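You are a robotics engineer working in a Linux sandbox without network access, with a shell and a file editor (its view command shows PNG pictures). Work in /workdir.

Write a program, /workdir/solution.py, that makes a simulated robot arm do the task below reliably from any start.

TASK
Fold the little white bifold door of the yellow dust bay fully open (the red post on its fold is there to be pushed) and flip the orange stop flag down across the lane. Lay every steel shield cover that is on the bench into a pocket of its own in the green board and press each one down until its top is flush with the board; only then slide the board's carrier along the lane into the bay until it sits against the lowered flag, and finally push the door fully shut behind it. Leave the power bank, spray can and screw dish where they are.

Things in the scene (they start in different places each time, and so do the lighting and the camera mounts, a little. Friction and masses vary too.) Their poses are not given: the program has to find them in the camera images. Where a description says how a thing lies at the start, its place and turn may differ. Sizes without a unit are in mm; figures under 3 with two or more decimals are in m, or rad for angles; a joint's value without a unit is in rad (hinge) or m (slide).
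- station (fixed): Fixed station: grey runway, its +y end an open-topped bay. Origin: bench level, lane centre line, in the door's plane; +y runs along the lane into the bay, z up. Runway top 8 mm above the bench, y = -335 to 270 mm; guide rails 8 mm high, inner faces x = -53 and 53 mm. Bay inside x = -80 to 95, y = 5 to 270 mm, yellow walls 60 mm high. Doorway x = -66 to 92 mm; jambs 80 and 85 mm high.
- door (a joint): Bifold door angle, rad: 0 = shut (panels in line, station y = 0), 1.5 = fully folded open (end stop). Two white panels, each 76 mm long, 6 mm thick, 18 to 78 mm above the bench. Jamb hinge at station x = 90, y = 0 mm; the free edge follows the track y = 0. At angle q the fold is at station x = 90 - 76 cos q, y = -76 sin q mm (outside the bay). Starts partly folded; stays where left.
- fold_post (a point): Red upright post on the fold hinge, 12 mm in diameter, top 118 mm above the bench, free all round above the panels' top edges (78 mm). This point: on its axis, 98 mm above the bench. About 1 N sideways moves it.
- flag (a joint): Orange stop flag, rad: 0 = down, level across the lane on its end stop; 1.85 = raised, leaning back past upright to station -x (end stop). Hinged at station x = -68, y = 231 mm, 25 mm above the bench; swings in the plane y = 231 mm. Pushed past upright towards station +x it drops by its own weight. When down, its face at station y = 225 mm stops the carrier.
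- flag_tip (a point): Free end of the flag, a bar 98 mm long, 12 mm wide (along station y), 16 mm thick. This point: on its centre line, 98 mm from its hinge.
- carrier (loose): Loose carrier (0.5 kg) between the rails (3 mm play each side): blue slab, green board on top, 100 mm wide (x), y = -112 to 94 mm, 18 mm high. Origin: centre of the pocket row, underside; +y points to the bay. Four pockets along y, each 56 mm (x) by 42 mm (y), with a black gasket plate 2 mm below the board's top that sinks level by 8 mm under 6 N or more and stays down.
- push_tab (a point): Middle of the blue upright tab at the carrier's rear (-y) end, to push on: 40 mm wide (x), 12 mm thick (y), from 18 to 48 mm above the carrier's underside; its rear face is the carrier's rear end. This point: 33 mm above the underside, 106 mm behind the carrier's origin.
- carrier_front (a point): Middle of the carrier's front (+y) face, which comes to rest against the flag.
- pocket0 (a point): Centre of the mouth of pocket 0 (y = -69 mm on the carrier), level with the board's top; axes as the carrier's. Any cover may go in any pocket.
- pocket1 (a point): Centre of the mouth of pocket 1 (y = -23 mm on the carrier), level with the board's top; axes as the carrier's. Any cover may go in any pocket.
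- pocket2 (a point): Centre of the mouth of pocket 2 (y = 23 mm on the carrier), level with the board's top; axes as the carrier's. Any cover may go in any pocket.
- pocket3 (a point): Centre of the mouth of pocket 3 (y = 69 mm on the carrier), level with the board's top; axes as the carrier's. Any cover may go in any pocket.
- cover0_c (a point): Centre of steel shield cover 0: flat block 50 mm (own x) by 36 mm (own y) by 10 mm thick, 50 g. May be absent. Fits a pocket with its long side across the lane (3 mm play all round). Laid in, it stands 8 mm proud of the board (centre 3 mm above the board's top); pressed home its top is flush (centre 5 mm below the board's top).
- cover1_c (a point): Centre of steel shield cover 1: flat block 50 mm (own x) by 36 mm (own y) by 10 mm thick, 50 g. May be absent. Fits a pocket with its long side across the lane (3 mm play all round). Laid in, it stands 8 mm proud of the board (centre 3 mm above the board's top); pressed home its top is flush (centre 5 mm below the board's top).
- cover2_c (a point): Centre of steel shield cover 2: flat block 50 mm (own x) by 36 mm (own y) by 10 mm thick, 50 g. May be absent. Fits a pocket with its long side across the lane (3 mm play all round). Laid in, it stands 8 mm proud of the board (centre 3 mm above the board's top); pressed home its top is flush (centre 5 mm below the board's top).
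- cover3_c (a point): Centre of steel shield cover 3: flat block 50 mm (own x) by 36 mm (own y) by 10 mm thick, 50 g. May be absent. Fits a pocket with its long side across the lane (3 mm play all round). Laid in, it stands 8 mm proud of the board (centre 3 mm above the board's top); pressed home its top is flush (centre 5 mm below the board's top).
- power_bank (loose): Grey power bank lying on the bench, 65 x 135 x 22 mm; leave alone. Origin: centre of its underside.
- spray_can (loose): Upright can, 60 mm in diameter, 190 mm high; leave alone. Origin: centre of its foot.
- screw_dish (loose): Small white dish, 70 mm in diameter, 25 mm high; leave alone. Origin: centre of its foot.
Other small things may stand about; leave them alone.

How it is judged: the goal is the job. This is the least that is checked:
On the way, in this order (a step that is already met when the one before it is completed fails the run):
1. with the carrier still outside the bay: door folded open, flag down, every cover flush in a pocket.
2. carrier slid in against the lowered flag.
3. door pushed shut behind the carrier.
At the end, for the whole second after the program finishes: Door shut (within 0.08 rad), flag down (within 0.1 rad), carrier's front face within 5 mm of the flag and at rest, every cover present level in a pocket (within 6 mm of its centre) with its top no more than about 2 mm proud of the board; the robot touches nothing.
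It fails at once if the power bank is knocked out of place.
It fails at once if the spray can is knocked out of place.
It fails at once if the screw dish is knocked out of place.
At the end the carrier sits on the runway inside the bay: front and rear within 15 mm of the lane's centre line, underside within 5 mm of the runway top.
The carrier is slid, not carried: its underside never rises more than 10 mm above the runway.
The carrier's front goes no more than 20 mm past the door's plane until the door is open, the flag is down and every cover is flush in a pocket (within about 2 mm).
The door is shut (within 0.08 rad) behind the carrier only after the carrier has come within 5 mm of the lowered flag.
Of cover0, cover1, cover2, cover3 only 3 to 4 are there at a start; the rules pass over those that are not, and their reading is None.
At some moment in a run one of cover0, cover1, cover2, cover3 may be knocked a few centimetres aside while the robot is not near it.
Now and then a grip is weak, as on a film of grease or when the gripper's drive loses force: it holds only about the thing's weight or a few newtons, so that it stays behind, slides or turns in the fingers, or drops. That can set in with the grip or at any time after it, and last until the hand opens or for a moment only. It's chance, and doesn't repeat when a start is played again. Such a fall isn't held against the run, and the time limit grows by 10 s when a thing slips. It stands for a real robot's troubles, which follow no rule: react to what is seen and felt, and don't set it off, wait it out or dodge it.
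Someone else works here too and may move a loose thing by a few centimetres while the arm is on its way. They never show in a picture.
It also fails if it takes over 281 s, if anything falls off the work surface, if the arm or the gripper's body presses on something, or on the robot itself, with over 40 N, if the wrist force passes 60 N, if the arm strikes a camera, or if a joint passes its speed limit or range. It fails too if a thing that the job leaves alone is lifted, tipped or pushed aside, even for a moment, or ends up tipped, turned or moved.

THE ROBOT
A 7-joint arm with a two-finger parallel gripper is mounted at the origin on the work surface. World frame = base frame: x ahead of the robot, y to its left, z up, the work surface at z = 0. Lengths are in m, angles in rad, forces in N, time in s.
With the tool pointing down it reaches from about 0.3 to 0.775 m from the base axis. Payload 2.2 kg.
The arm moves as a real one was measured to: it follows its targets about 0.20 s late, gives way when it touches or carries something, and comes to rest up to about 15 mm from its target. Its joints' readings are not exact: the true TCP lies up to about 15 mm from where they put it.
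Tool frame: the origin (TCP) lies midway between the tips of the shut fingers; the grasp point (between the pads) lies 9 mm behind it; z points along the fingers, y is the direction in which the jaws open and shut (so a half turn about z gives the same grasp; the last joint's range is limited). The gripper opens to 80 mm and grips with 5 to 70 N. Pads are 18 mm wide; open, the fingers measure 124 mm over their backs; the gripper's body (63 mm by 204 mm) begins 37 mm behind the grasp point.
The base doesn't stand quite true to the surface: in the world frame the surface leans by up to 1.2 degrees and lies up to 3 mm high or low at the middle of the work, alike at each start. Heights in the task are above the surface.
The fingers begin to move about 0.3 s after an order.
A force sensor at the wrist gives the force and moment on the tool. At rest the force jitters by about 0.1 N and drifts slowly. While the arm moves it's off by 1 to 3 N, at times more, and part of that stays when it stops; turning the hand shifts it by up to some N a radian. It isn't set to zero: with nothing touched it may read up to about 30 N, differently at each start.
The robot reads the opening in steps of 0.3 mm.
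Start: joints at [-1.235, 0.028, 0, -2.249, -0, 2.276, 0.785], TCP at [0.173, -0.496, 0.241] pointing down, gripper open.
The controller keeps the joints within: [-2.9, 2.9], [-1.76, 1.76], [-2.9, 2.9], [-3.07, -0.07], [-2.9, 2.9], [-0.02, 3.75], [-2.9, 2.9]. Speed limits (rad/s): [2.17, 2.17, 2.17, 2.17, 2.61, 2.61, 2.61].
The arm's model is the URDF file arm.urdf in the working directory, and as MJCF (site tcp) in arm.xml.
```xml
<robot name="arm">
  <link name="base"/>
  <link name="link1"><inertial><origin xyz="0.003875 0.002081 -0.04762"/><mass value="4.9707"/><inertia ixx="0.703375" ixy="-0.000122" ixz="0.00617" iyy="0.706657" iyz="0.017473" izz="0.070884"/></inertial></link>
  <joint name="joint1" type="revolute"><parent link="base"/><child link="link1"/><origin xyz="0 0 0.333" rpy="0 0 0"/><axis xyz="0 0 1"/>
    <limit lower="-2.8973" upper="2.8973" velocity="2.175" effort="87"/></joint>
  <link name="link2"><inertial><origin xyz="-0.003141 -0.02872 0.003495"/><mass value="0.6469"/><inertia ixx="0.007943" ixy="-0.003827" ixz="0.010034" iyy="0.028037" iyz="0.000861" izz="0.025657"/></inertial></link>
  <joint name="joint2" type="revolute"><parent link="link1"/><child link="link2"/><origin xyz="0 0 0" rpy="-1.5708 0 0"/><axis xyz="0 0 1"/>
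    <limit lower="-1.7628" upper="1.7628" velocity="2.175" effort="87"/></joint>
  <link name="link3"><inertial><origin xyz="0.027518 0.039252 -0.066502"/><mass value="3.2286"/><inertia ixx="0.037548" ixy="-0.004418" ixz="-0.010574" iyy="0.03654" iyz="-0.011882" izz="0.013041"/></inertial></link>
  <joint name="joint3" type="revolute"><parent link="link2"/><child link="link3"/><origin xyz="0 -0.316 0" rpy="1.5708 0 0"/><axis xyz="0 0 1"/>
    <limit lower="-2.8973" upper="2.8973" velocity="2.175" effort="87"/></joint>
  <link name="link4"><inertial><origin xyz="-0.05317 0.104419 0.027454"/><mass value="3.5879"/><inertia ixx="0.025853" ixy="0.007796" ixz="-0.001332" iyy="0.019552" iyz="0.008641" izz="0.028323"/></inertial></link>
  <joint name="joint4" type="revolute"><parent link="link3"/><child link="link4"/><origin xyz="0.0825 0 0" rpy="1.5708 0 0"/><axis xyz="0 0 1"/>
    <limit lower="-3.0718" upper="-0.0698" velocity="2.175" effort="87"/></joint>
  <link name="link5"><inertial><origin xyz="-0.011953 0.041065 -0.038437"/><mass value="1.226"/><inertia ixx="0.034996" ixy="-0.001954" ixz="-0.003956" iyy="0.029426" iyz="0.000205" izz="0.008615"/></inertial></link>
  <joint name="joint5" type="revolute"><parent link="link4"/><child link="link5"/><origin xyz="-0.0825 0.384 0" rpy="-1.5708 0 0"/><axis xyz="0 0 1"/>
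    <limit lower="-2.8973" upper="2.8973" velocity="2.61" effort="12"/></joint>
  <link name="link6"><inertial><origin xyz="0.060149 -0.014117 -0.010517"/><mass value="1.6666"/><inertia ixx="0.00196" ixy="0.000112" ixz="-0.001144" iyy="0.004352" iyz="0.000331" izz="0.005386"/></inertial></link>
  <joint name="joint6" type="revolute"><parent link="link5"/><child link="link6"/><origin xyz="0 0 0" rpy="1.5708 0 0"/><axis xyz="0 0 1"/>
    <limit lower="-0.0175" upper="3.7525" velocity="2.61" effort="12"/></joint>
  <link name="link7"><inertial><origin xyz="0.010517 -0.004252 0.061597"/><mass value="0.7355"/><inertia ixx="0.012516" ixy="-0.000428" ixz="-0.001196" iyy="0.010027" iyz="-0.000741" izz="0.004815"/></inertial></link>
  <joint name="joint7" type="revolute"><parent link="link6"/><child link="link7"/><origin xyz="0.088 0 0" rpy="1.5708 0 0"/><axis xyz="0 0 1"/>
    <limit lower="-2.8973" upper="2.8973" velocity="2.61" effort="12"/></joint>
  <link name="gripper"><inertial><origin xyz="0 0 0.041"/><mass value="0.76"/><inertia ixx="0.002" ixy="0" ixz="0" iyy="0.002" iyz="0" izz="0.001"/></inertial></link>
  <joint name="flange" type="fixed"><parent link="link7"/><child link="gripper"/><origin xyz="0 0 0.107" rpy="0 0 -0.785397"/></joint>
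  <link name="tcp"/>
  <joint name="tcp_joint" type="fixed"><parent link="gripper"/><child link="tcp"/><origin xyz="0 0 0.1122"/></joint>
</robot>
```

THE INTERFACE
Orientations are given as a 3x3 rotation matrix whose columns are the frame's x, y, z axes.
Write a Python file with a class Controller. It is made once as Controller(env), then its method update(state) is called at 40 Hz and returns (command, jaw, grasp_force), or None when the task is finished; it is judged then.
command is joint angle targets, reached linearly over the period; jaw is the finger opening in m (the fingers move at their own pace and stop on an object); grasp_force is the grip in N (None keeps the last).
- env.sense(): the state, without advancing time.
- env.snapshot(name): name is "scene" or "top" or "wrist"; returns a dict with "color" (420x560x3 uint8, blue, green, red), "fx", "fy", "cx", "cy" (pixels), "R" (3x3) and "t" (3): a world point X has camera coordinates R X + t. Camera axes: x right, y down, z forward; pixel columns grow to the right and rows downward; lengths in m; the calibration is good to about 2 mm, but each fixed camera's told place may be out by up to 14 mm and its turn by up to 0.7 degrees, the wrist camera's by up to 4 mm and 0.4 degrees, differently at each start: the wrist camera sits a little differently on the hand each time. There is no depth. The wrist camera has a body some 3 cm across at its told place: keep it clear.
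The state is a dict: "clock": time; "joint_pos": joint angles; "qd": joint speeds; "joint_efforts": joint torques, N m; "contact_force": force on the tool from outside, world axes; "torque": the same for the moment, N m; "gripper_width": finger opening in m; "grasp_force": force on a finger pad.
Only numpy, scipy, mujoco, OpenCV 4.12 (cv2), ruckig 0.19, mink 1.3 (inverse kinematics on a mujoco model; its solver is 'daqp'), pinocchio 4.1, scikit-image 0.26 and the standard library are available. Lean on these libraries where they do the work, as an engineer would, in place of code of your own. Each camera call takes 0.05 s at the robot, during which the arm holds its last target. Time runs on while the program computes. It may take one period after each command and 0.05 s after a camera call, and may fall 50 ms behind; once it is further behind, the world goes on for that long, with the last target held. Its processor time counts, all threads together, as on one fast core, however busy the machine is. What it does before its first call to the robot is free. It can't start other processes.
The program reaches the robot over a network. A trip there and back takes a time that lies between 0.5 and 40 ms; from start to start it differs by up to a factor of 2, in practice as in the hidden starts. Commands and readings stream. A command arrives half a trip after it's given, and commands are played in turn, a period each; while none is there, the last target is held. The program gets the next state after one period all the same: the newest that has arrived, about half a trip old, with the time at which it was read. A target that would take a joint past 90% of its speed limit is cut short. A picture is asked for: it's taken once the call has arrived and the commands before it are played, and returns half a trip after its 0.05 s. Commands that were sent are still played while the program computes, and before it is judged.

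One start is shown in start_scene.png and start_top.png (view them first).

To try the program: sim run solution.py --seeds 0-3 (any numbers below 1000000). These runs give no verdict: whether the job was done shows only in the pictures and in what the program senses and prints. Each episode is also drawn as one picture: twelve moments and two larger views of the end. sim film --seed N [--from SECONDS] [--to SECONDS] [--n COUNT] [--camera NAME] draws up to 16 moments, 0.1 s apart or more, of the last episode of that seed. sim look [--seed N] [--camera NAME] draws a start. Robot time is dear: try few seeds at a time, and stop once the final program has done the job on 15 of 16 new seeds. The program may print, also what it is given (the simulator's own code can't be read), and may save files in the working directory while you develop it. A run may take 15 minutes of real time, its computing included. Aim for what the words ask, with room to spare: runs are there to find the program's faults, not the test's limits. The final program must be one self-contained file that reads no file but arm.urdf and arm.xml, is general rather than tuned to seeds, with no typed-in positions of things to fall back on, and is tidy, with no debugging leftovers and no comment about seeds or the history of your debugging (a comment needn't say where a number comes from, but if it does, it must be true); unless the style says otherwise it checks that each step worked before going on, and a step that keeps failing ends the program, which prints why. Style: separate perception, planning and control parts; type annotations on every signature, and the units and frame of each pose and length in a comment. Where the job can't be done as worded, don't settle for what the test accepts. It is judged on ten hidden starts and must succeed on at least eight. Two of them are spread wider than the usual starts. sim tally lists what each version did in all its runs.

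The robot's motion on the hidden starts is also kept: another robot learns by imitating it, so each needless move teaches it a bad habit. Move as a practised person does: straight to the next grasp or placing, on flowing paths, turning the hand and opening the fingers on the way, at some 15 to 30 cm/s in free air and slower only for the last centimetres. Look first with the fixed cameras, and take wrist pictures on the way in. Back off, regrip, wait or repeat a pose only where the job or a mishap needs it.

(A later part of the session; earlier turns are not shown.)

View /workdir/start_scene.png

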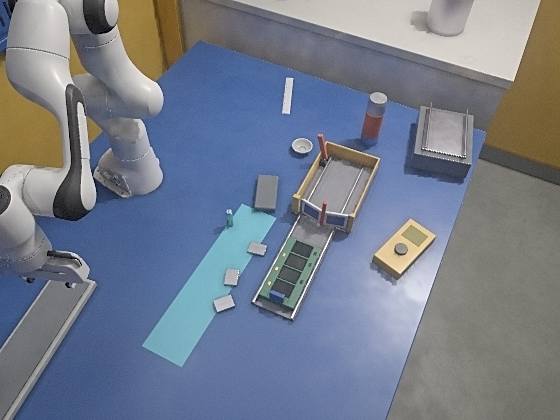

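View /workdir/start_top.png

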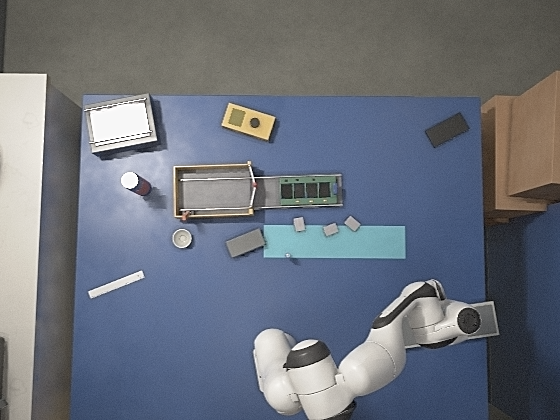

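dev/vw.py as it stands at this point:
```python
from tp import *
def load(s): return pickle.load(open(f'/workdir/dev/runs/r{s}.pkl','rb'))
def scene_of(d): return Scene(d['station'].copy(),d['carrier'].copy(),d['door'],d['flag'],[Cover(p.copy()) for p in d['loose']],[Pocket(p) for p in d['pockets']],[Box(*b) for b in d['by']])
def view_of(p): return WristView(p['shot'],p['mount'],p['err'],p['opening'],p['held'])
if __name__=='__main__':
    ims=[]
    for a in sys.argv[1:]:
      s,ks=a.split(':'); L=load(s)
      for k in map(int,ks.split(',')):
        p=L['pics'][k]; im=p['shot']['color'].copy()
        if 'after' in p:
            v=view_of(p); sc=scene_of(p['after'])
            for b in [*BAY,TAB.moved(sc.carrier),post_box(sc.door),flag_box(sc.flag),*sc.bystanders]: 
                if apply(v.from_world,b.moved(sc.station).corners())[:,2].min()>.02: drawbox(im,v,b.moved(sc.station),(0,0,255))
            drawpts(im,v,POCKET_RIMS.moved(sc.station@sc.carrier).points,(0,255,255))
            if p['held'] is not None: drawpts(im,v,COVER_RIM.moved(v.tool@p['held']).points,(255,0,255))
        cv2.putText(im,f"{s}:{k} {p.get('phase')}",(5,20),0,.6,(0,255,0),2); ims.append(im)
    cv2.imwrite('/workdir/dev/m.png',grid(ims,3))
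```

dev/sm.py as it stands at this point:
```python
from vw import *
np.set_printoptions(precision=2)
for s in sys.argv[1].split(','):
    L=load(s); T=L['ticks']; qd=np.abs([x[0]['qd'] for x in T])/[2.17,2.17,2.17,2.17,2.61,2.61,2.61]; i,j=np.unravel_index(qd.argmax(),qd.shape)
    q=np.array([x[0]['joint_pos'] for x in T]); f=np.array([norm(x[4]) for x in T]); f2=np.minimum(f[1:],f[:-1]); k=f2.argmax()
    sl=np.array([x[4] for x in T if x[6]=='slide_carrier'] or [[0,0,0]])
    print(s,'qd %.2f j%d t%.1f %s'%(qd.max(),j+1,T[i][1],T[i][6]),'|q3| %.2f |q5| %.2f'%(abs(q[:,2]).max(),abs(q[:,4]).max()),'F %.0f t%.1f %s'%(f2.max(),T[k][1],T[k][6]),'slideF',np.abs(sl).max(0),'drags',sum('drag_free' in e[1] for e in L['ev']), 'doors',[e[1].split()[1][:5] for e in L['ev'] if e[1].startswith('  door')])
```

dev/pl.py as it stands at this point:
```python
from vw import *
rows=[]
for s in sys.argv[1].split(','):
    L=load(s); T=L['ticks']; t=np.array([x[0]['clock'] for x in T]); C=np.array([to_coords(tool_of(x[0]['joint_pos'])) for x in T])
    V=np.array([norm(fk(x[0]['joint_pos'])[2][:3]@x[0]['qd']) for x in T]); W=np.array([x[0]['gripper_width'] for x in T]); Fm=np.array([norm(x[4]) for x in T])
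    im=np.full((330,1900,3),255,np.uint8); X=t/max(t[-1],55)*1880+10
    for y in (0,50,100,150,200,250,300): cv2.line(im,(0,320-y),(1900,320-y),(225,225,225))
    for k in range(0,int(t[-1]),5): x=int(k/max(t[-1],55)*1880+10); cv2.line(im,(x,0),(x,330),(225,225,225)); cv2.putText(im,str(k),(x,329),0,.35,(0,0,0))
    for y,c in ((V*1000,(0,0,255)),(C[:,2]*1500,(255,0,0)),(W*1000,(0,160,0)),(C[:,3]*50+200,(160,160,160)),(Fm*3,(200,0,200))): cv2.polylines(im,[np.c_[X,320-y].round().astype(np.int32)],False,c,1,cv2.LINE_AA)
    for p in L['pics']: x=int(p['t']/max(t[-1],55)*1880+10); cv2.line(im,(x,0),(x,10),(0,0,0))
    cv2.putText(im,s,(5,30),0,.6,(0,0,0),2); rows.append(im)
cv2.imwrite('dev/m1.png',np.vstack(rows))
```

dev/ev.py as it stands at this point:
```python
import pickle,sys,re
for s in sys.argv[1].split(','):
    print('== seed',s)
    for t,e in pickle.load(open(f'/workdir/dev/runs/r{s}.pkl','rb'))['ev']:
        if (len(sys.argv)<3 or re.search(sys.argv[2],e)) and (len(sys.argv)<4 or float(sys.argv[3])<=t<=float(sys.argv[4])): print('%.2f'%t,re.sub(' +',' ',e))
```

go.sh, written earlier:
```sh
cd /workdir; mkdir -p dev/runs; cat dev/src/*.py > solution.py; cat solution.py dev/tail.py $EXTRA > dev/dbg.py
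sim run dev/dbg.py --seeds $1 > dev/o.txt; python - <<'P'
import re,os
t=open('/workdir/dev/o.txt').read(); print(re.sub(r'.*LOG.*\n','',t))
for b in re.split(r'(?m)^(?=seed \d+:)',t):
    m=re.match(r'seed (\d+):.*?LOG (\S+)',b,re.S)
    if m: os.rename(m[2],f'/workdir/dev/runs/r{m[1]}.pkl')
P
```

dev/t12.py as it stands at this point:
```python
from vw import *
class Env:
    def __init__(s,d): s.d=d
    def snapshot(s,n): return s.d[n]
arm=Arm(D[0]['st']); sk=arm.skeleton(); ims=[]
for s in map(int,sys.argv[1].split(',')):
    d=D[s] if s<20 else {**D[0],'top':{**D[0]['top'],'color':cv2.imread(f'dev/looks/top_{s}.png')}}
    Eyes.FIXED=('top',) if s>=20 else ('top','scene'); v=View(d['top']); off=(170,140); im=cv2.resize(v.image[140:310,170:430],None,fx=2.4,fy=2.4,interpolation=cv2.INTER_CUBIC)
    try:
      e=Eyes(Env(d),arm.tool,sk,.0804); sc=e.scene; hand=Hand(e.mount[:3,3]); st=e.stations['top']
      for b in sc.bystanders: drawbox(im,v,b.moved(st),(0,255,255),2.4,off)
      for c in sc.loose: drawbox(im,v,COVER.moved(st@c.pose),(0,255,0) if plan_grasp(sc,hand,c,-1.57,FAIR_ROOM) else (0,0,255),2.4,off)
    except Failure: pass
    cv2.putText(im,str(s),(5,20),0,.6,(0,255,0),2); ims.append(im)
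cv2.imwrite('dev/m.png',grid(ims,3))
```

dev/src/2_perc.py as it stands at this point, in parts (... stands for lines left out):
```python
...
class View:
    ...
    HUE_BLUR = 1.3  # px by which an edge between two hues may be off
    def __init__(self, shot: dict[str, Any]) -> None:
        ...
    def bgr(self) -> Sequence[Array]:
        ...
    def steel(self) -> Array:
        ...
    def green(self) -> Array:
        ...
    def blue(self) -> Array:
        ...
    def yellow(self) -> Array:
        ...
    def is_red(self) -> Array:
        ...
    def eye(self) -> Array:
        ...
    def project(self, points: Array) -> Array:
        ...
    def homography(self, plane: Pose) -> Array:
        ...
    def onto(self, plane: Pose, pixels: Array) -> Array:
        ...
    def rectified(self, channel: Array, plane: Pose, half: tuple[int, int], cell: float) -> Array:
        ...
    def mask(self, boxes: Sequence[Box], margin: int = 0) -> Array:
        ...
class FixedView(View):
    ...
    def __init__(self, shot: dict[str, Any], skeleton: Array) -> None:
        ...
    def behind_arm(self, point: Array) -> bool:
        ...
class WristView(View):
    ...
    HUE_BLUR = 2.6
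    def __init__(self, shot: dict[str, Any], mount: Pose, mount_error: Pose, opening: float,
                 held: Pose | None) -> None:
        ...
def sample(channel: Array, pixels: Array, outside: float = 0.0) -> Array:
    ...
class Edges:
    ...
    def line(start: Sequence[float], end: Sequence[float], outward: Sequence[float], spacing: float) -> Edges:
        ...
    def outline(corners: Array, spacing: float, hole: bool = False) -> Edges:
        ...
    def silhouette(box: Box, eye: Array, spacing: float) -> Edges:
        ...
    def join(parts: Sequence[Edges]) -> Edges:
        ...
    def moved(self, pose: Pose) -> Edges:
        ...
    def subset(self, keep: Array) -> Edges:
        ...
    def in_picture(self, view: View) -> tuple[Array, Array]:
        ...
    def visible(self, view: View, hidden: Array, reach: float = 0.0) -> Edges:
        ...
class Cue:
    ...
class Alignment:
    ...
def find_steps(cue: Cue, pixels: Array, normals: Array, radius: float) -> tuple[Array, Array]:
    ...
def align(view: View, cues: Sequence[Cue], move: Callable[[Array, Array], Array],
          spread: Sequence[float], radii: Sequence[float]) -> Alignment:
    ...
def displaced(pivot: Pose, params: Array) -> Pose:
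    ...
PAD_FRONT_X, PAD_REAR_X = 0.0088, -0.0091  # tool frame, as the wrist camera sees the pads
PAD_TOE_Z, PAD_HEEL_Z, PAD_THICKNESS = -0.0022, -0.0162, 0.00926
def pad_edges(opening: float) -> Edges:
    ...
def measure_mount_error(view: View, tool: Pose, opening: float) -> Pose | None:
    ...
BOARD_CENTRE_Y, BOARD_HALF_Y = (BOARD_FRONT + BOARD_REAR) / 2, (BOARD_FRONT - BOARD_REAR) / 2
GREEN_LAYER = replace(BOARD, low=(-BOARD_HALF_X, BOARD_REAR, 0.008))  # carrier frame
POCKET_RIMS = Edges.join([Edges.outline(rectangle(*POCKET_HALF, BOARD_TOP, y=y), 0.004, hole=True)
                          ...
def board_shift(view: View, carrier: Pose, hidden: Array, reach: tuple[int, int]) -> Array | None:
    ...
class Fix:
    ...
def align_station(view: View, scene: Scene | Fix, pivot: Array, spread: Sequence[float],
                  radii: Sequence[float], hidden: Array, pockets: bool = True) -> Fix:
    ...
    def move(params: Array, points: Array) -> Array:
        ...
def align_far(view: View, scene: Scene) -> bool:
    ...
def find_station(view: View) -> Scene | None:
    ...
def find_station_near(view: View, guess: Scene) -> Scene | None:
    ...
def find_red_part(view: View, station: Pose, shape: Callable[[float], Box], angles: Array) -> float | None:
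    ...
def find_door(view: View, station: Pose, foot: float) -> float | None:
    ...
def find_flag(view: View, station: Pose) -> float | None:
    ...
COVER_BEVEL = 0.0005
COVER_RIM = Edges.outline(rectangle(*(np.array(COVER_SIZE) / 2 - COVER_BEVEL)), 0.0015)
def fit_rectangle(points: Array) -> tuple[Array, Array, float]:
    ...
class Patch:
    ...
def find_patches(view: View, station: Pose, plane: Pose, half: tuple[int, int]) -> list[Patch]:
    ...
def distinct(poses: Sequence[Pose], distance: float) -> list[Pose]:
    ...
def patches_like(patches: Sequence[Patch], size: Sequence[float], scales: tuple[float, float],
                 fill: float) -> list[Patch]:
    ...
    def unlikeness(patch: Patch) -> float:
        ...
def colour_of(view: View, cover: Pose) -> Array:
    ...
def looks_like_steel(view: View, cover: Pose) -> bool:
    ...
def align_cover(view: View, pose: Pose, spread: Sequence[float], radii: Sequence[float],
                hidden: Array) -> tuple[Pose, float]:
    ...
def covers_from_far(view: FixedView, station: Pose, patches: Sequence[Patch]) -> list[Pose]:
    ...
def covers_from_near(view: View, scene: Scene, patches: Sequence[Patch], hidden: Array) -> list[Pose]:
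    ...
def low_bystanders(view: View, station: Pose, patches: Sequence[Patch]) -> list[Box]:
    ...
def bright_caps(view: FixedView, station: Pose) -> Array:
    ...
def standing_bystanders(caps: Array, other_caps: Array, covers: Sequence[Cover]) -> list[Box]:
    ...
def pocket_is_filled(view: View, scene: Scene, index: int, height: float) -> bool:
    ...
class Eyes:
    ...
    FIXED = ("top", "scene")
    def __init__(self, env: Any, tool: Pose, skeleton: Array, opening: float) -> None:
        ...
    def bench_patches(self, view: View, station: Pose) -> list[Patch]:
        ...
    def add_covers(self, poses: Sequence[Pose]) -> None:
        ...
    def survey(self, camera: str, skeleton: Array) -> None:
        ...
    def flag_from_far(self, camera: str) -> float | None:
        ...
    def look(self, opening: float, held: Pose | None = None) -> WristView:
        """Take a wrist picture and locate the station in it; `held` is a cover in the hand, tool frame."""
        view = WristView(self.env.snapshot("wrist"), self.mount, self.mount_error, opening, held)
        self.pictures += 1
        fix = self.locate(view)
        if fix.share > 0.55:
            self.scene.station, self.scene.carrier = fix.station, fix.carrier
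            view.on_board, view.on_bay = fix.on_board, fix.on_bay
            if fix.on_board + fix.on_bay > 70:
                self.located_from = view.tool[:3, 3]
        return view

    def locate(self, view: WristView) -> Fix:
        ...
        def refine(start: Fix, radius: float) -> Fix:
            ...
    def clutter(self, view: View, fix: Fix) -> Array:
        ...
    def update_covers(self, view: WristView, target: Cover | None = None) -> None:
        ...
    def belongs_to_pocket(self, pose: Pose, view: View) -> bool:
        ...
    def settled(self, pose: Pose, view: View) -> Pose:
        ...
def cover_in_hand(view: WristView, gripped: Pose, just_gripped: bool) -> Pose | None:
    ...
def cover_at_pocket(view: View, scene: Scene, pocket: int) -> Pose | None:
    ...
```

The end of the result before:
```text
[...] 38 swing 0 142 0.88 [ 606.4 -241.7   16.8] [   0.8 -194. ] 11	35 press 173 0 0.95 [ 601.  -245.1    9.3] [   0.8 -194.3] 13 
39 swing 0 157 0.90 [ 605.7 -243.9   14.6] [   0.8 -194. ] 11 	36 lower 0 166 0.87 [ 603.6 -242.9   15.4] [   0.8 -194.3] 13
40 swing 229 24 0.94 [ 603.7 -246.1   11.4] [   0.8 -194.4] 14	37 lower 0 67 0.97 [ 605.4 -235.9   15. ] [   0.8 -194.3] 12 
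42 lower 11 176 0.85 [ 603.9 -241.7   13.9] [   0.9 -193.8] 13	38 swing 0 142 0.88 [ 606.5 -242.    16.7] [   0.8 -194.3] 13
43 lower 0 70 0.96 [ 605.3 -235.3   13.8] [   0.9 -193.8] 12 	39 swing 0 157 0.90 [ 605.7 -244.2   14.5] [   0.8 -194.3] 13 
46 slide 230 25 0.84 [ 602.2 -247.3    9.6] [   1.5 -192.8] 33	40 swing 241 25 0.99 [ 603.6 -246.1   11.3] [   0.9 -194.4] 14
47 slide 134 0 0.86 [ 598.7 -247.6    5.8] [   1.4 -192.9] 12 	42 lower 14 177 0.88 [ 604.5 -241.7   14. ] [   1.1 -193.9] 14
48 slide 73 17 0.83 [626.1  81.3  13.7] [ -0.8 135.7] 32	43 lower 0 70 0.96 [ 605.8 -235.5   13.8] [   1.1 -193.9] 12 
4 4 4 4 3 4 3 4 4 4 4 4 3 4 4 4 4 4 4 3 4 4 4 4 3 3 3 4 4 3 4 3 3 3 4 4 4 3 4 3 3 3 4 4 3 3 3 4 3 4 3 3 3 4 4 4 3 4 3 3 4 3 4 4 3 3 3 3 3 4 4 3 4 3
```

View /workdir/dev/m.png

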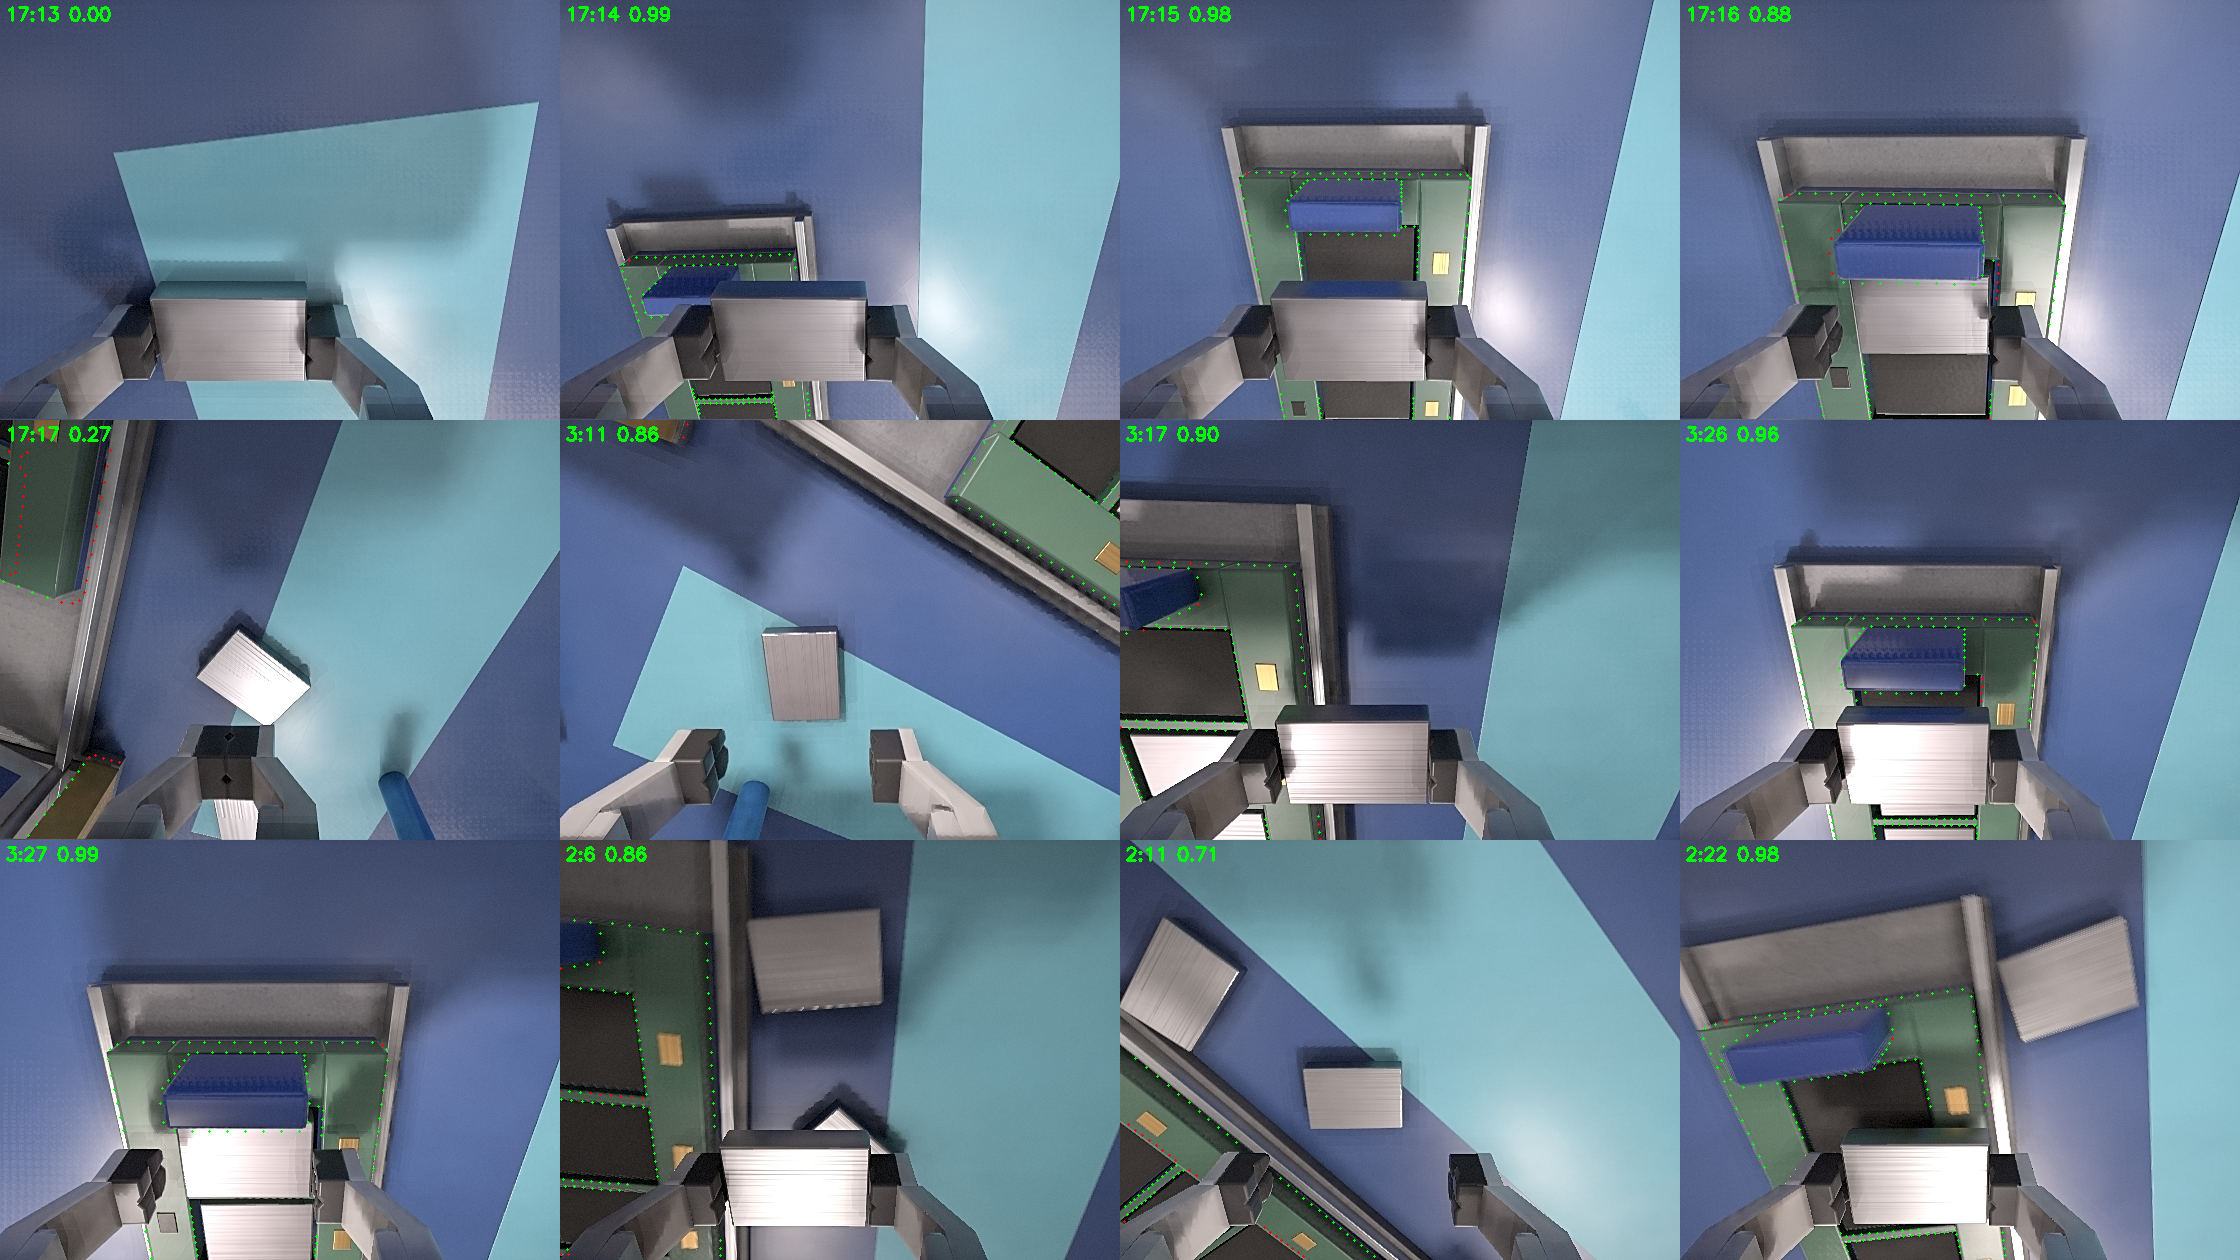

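```bash
cd /workdir && sed -i 's/if fix.share > 0.55:/if fix.share > 0.6:/' dev/src/2_perc.py; python - <<'E'
import sys; sys.path.insert(0,'dev')
from vw import *
arm=Arm(D[0]['st'])
class Env:
    def __init__(s,d): s.d=d
    def snapshot(s,n): return s.d[n]
for s in range(20,74): D.append({**D[0],'top':{**D[0]['top'],'color':cv2.imread(f'dev/looks/top_{s}.png')}})
R=[]
for s,d in enumerate(D):
    if s>=20: Eyes.FIXED=('top',)
    e=Eyes(Env(d),arm.tool,arm.skeleton(),.0804); print([None if (x:=e.flag_from_far(n)) is None else round(x,2) for n in e.FIXED],end=' ')
    R+=[norm((e.scene.station@c.pose)[:2,3]) for c in e.scene.loose]
print(np.sort(R)[:10],max(R))
E
bash dev/go.sh 14,50,58,5; python dev/sm.py 14,50,58,5;  python dev/pl.py 14,50,58,5
```

View /workdir/dev/m1.png

```text
[None, 1.75] [1.8, 1.77] [1.83, 1.75] [1.82, 1.75] [1.79, 1.73] [1.8, 1.82] [1.78, 1.77] [1.82, 1.72] [1.85, 1.79] [1.82, 1.81] [1.83, 1.74] [1.83, 1.75] [1.84, 1.79] [1.83, 1.84] [1.84, 1.81] [1.84, 1.8] [1.78, 1.81] [1.81, 1.78] [1.8, 1.78] [1.75, 1.79] [1.83] [1.83] [1.8] [1.81] [1.79] [1.81] [1.7] [1.81] [1.81] [1.81] [1.78] [1.81] [1.8] [None] [1.82] [1.82] [1.81] [1.8] [1.81] [1.78] [1.82] [1.85] [1.86] [None] [1.82] [1.8] [1.8] [1.87] [1.82] [1.82] [1.83] [1.8] [1.8] [1.86] [1.84] [1.8] [1.75] [1.81] [1.75] [1.8] [1.81] [1.8] [1.72] [1.84] [1.82] [1.85] [1.83] [1.8] [1.82] [1.78] [1.8] [1.83] [1.8] [1.84] [0.41 0.41 0.41 0.41 0.41 0.42 0.42 0.42 0.42 0.42] 0.7167878173463197
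seed 14: ran (52.1 s, 0.06 s of it while the program computed)
  peaks (forces smoothed over 0.04 s; joint_speed as a share of its limit): {'wrist_N': 13.52, 'joint_speed': 0.59}; upsets: ['cover3 knocked at 50.2 s']
  printed:
    26.5 trying again: the cover slipped out of the fingers
    50.6 done: covers flush, carrier against the flag, door shut
seed 50: ran (46.34 s, 0.07 s of it while the program computed)
  peaks (forces smoothed over 0.04 s; joint_speed as a share of its limit): {'wrist_N': 14.54, 'joint_speed': 0.59}
  printed:
    44.9 done: covers flush, carrier against the flag, door shut
seed 58: ran (41.34 s, 0.12 s of it while the program computed)
  peaks (forces smoothed over 0.04 s; joint_speed as a share of its limit): {'wrist_N': 13.52, 'joint_speed': 0.64}; upsets: ['cover0 was moved 17 mm at 4.5 s']
  printed:
    39.9 done: covers flush, carrier against the flag, door shut
seed 5: ran (54.65 s, 0.06 s of it while the program computed)
  peaks (forces smoothed over 0.04 s; joint_speed as a share of its limit): {'wrist_N': 13.1, 'joint_speed': 0.58}
  printed:
    17.6 trying again: the cover slipped out of the fingers
    53.2 done: covers flush, carrier against the flag, door shut
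seed 5 drawn, picture: /workdir/pics/film_38_5.png
seed 14 drawn, picture: /workdir/pics/film_38_14.png
seed 50 drawn, picture: /workdir/pics/film_38_50.png
seed 58 drawn, picture: /workdir/pics/film_38_58.png
4 run

14 qd 0.59 j7 t17.3 approach |q3| 0.28 |q5| 0.30 F 12 t34.0 press slideF [4.56 8.51 7.01] drags 0 doors ['1.493', '0.0']
50 qd 0.59 j4 t41.1 swing_door |q3| 0.36 |q5| 0.36 F 13 t28.1 press slideF [2.55 8.89 4.49] drags 0 doors ['1.480', '0.0']
58 qd 0.64 j7 t17.4 take |q3| 0.27 |q5| 0.32 F 12 t15.8 press slideF [4.4  9.36 5.89] drags 0 doors ['1.478', '0.0']
5 qd 0.58 j7 t8.6 take |q3| 0.28 |q5| 0.38 F 13 t36.7 press slideF [2.25 8.   4.38] drags 1 doors ['1.465', '0.008']
```

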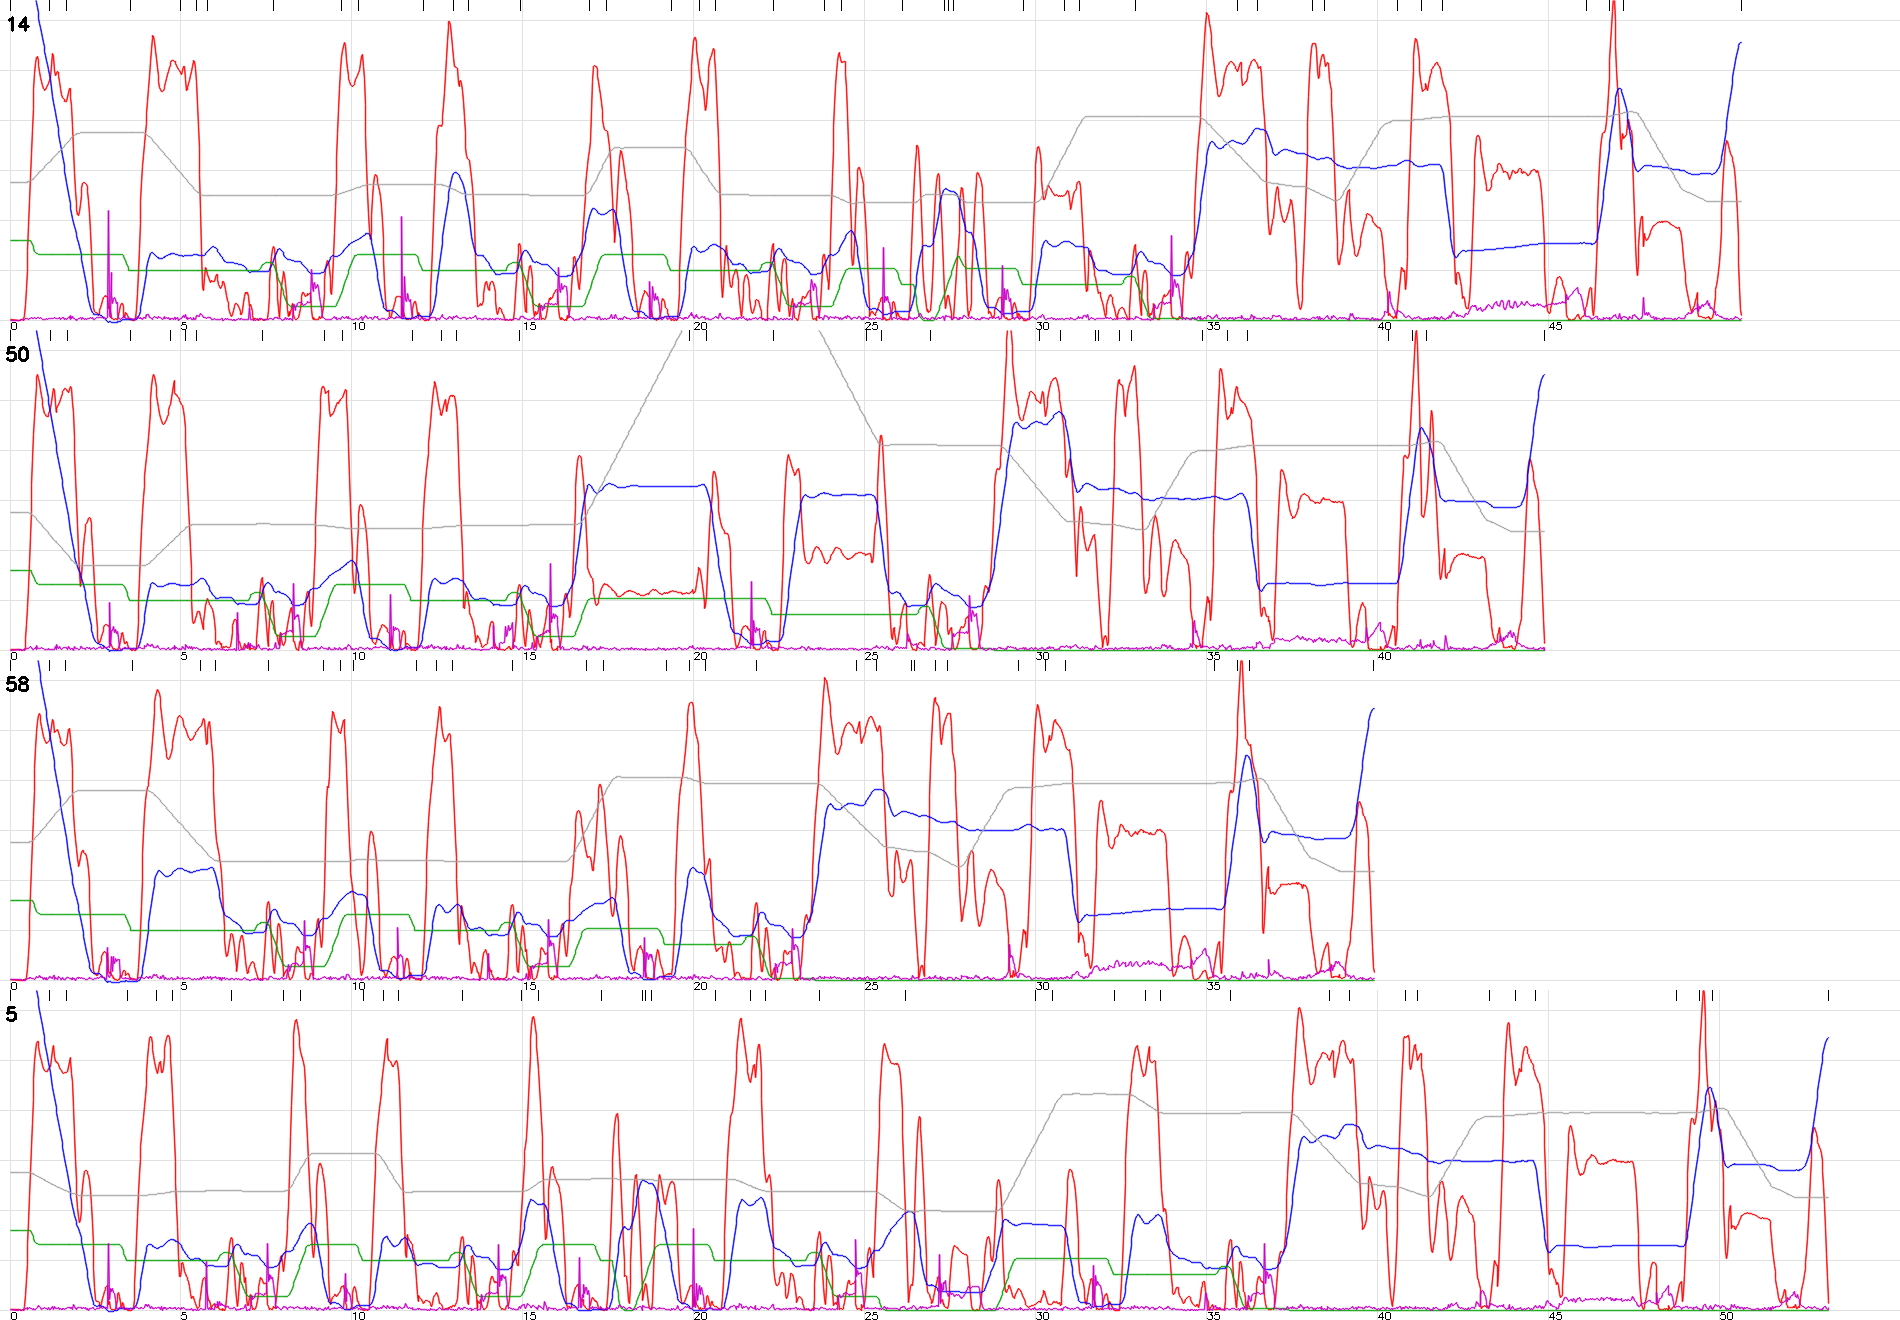

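```bash
cd /workdir && cat > dev/ver.py <<'E'
from vw import *
rows=[]
for s in sys.argv[1].split(','):
    P=load(s)['pics']; a,b=P[1]['shot']['color'],P[-1]['shot']['color']; t0,t1=P[0]['shot']['color'],P[-2]['shot']['color']
    c=lambda im:cv2.resize(im[70:370,160:460],(360,360)); d=lambda im:cv2.resize(im[110:350,110:430],(480,360))
    r=np.hstack([c(a),c(b),d(cv2.addWeighted(t0,.5,t1,.5,0)),cv2.resize(P[-3]['shot']['color'],(480,360))]); cv2.putText(r,s,(5,25),0,.8,(0,255,0),2); rows.append(r)
cv2.imwrite('dev/m.png',np.vstack(rows))
E
python dev/ver.py 14,50,58,5; for s in 14 50 58 5; do python dev/ev.py $s 'seated|pressed|feel' | cut -c1-130 | uniq -f1 | head -30; done
```

View /workdir/dev/m.png

```text
== seed 14
2.97 feel True force [-3. 1. 8.1] station [-275.7 -412.6 0.2] left [ 0.1 0.4 -5.1]
6.97 feel False force [-0.2 0.3 -0.1] station [ -0.4 -128.7 27.1] left [ 0.2 -0.4 -0.6]
7.72  seated 3 [ 0.7 -0.2 8. ][ 0.1 -0.1 -0.2] [0, 121, 111, 224] [False, False, False, True]
8.85  pressed [-0.2 69.1 -0. ]
9.05  pressed [-0.2 69.1 0. ]
11.55 feel True force [-3.3 1.3 6. ] station [-162. -299.1 -1.1] left [-0.2 -0.8 -5. ]
14.18 feel False force [ 0.1 -0. -0.4] station [ -1.3 -268.4 28. ] left [ 1.1 -0.3 -1.4]
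14.93  seated 0 [0.7 0.6 8. ][ 0. -0.1 0.5] [187, 42, 0, 0] [True, False, False, False]
16.08  pressed [ -0.5 -69. -0.1]
18.81 feel True force [-2.6 3. 7.5] station [-125.1 -360.9 -0.3] left [-0.7 -1.2 -5.2]
21.58 feel False force [ 0.1 0.2 -0.3] station [ -0.9 -169.6 27.7] left [ 0.7 0.8 -1.1]
22.33  seated 2 [0.2 0.7 8. ][ 0.1 -0. 0.3] [228, 82, 180, 109] [True, False, True, True]
23.59  pressed [-0.7 23. -0.1]
25.57 feel True force [-4. -0.7 4.5] station [-115.4 -108. 0.4] left [ 0. 0.6 -4. ]
29.10 feel True force [-3.5 -0. 6. ] station [-113.8 -107.6 -0.4] left [ 0.2 0. -4.6]
32.20 feel False force [ 0. -0.7 0.4] station [ 1.2 -223.6 27.9] left [ 0.3 0.3 -1.4]
32.92  seated 1 [-0.5 -0.4 8.1][0. 0.2 0.7] [181, 160, 147, 138] [True, True, True, True]
34.00  pressed [ -1.2 -23.3 0. ]
34.20  pressed [ -1. -23.3 0.1]
40.33 feel True force [-5.9 -1.9 7.6] station [ 66.8 -75.7 92.8] left [2.6 1.2 0.3]
45.74 feel True force [-0.6 -7.3 6.8] station [ 3.2 9. 47.8] left [-4.1 14.2 -5.8]
49.54 feel True force [ 0. -3.6 -3.4] station [ 12. -11.9 90.2] left [0. 7.5 2.8]
== seed 50
2.98 feel True force [-2.9 2.1 5.5] station [-207.3 -357.2 0.6] left [ 0.3 0.7 -5.1]
6.63 feel False force [-4.6 0.8 11.7] station [ -0.1 -123.5 27.3] left [ 0.5 0.2 -0.8]
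7.38  seated 3 [0.6 0.3 8.1][ 0. -0.1 0.2] [0, 88, 83, 183] [False, False, False, True]
8.46  pressed [-0.2 69.6 0.3]
11.22 feel True force [-3.1 1.7 6.1] station [-212.4 -280.2 -1.1] left [-0.1 -0.4 -4.6]
14.17 feel False force [ 0.5 -0.5 0.1] station [ -0.2 -171.2 28.6] left [ 0.3 0.5 -2.1]
14.92  seated 2 [0.7 2. 8.1][ 0.3 -0. 0.3] [88, 83, 188, 141] [False, False, True, True]
15.82  pressed [ 0.5 23.6 0.4]
16.02  pressed [ 0.7 23.6 0.5]
21.77 feel True force [-2.7 0.1 6.4] station [-125.4 -4.8 -3.9] left [-0.1 -0.1 -4.9]
26.20 feel False force [0. 0. 0.5] station [ -13. -218.6 29.7] left [ 0.3 0.7 -3.2]
26.93  seated 1 [-1. -0.8 8.1][ 0. 0.2 -0.4] [96, 171, 167, 189] [False, True, True, True]
28.10  pressed [ -0.9 -22.6 0.5]
34.63 feel True force [-6.2 -0.8 7.7] station [ 65.7 -74.3 92. ] left [2.5 0.1 1. ]
39.97 feel True force [ 2.5 -7.2 1.8] station [ 0.3 8.4 44. ] left [-1.7 14.2 -1.9]
43.79 feel True force [ 0.2 -3.3 -2.9] station [ 11.9 -12.4 90.4] left [-0. 7.9 2.6]
== seed 58
3.02 feel True force [-1.4 2. 5.8] station [-114.4 -592. -0.2] left [ 0.1 0.6 -5.9]
6.83 feel False force [-0.1 -0.4 -0.7] station [ -1.5 -138.3 28.9] left [ 1. 0.9 -2.4]
7.58  seated 3 None [0, 61, 53, 132] [False, False, False, True]
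8.78  pressed [-0.4 68.8 0.8]
11.33 feel True force [-7.9 3.3 15.4] station [-163.4 -236.4 -2.7] left [ 0.5 -0.4 -3.3]
13.96 feel False force [ 0.4 -0.1 -0.4] station [ -0.4 -185.4 27.8] left [ 1. -0.3 -1.2]
14.71  seated 2 [0. 0.9 8.1][ 0.2 -0. 0.3] [59, 52, 122, 118] [False, False, True, True]
15.92  pressed [ 0.2 23. 0.7]
18.64 feel True force [-2.4 3.7 7.8] station [ -95.2 -336.1 0.7] left [-0.9 -1.8 -6.2]
21.09 feel False force [-0. 0.1 -0.2] station [ -2.1 -230.8 28.9] left [ 0.7 -0.2 -2.4]
21.84  seated 1 [-0.6 -0.5 7.8][-0.1 -0.2 -0.3] [66, 249, 169, 149] [False, True, True, True]
23.05  pressed [ -0.7 -22.5 0.6]
29.26 feel True force [-4.9 -1. 6. ] station [ 65.3 -74.4 92.3] left [ 3. -0.1 0.7]
34.86 feel True force [-1. -7.4 5.1] station [ 3.7 9.7 47.3] left [-2.8 16.2 -5.2]
38.79 feel True force [-5.2 -3.4 -1.6] station [11.8 -6.9 91.3] left [1.1 6.7 1.8]
== seed 5
2.89 feel True force [-1.4 1.3 3.1] station [-164.2 -304.8 1.1] left [ 0.1 -0.1 -4. ]
5.74 feel False force [-5.8 1.4 15.1] station [ -1. -132.3 27.4] left [ 0.7 0.3 -0.9]
6.49  seated 3 [-0.5 0.7 7.9][-0. -0. 0.4] [0, 42, 52, 194] [False, False, False, True]
7.69  pressed [ 0.1 69.2 0.8]
9.79 feel True force [-5.5 1.7 10.9] station [-147.1 -182.2 -0.2] left [-0. -1. -4.2]
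12.50 feel False force [-0.1 -0.1 -0.3] station [ -0.5 -270.4 28.3] left [ 1.1 -0.1 -1.7]
13.25  seated 0 [1.5 2.7 8. ][ 0. -0. 0.3] [196, 79, 0, 0] [True, False, False, False]
14.30  pressed [ -0.3 -68.5 0.6]
14.50  pressed [ -0.1 -68.5 0.7]
16.75 feel True force [-2.9 1.2 3.1] station [ -51.2 -392.2 -0.6] left [ 0.2 0.6 -4.8]
20.10 feel True force [-1. 0.4 3.2] station [ -48.3 -391.3 0.1] left [-0.8 -0.2 -5.9]
22.93 feel False force [-0.3 0.4 -0.4] station [ 0.4 -176.9 28.4] left [ 0.3 -1.6 -1.9]
23.68  seated 2 [ 1.6 -0.5 8.1][ 0.2 -0. 0.2] [146, 49, 208, 201] [True, False, True, True]
24.91  pressed [-0.5 23.1 0.7]
27.26 feel True force [-0.6 -0.5 6.5] station [-150.6 -25.8 12. ] left [-1.1 0.2 -7.1]
31.76 feel True force [-3.1 -1. 8. ] station [-141.8 -56.8 1.6] left [-0.3 -0.1 -5.5]
34.96 feel False force [-0.5 0.9 5.7] station [ -0.8 -224.1 27.1] left [-0.1 -0.4 -0.6]
35.71  seated 1 [ 0.8 -0.1 8.1][ 0.1 0.1 -1. ] [116, 94, 202, 249] [True, True, True, True]
36.72  pressed [ -0.6 -23.2 0.6]
36.92  pressed [ -0.5 -23.3 0.6]
43.04 feel True force [-3.9 0. 5.1] station [ 66.9 -74.8 92.4] left [2.5 0. 0.6]
48.39 feel True force [-0.4 -6. 2.1] station [-0.6 7.9 44.5] left [ 1.2 12.5 -2.5]
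52.10 feel True force [-0.8 -4.1 -2.8] station [ 11.7 -13.2 90.6] left [1.4 7.4 2.4]
```

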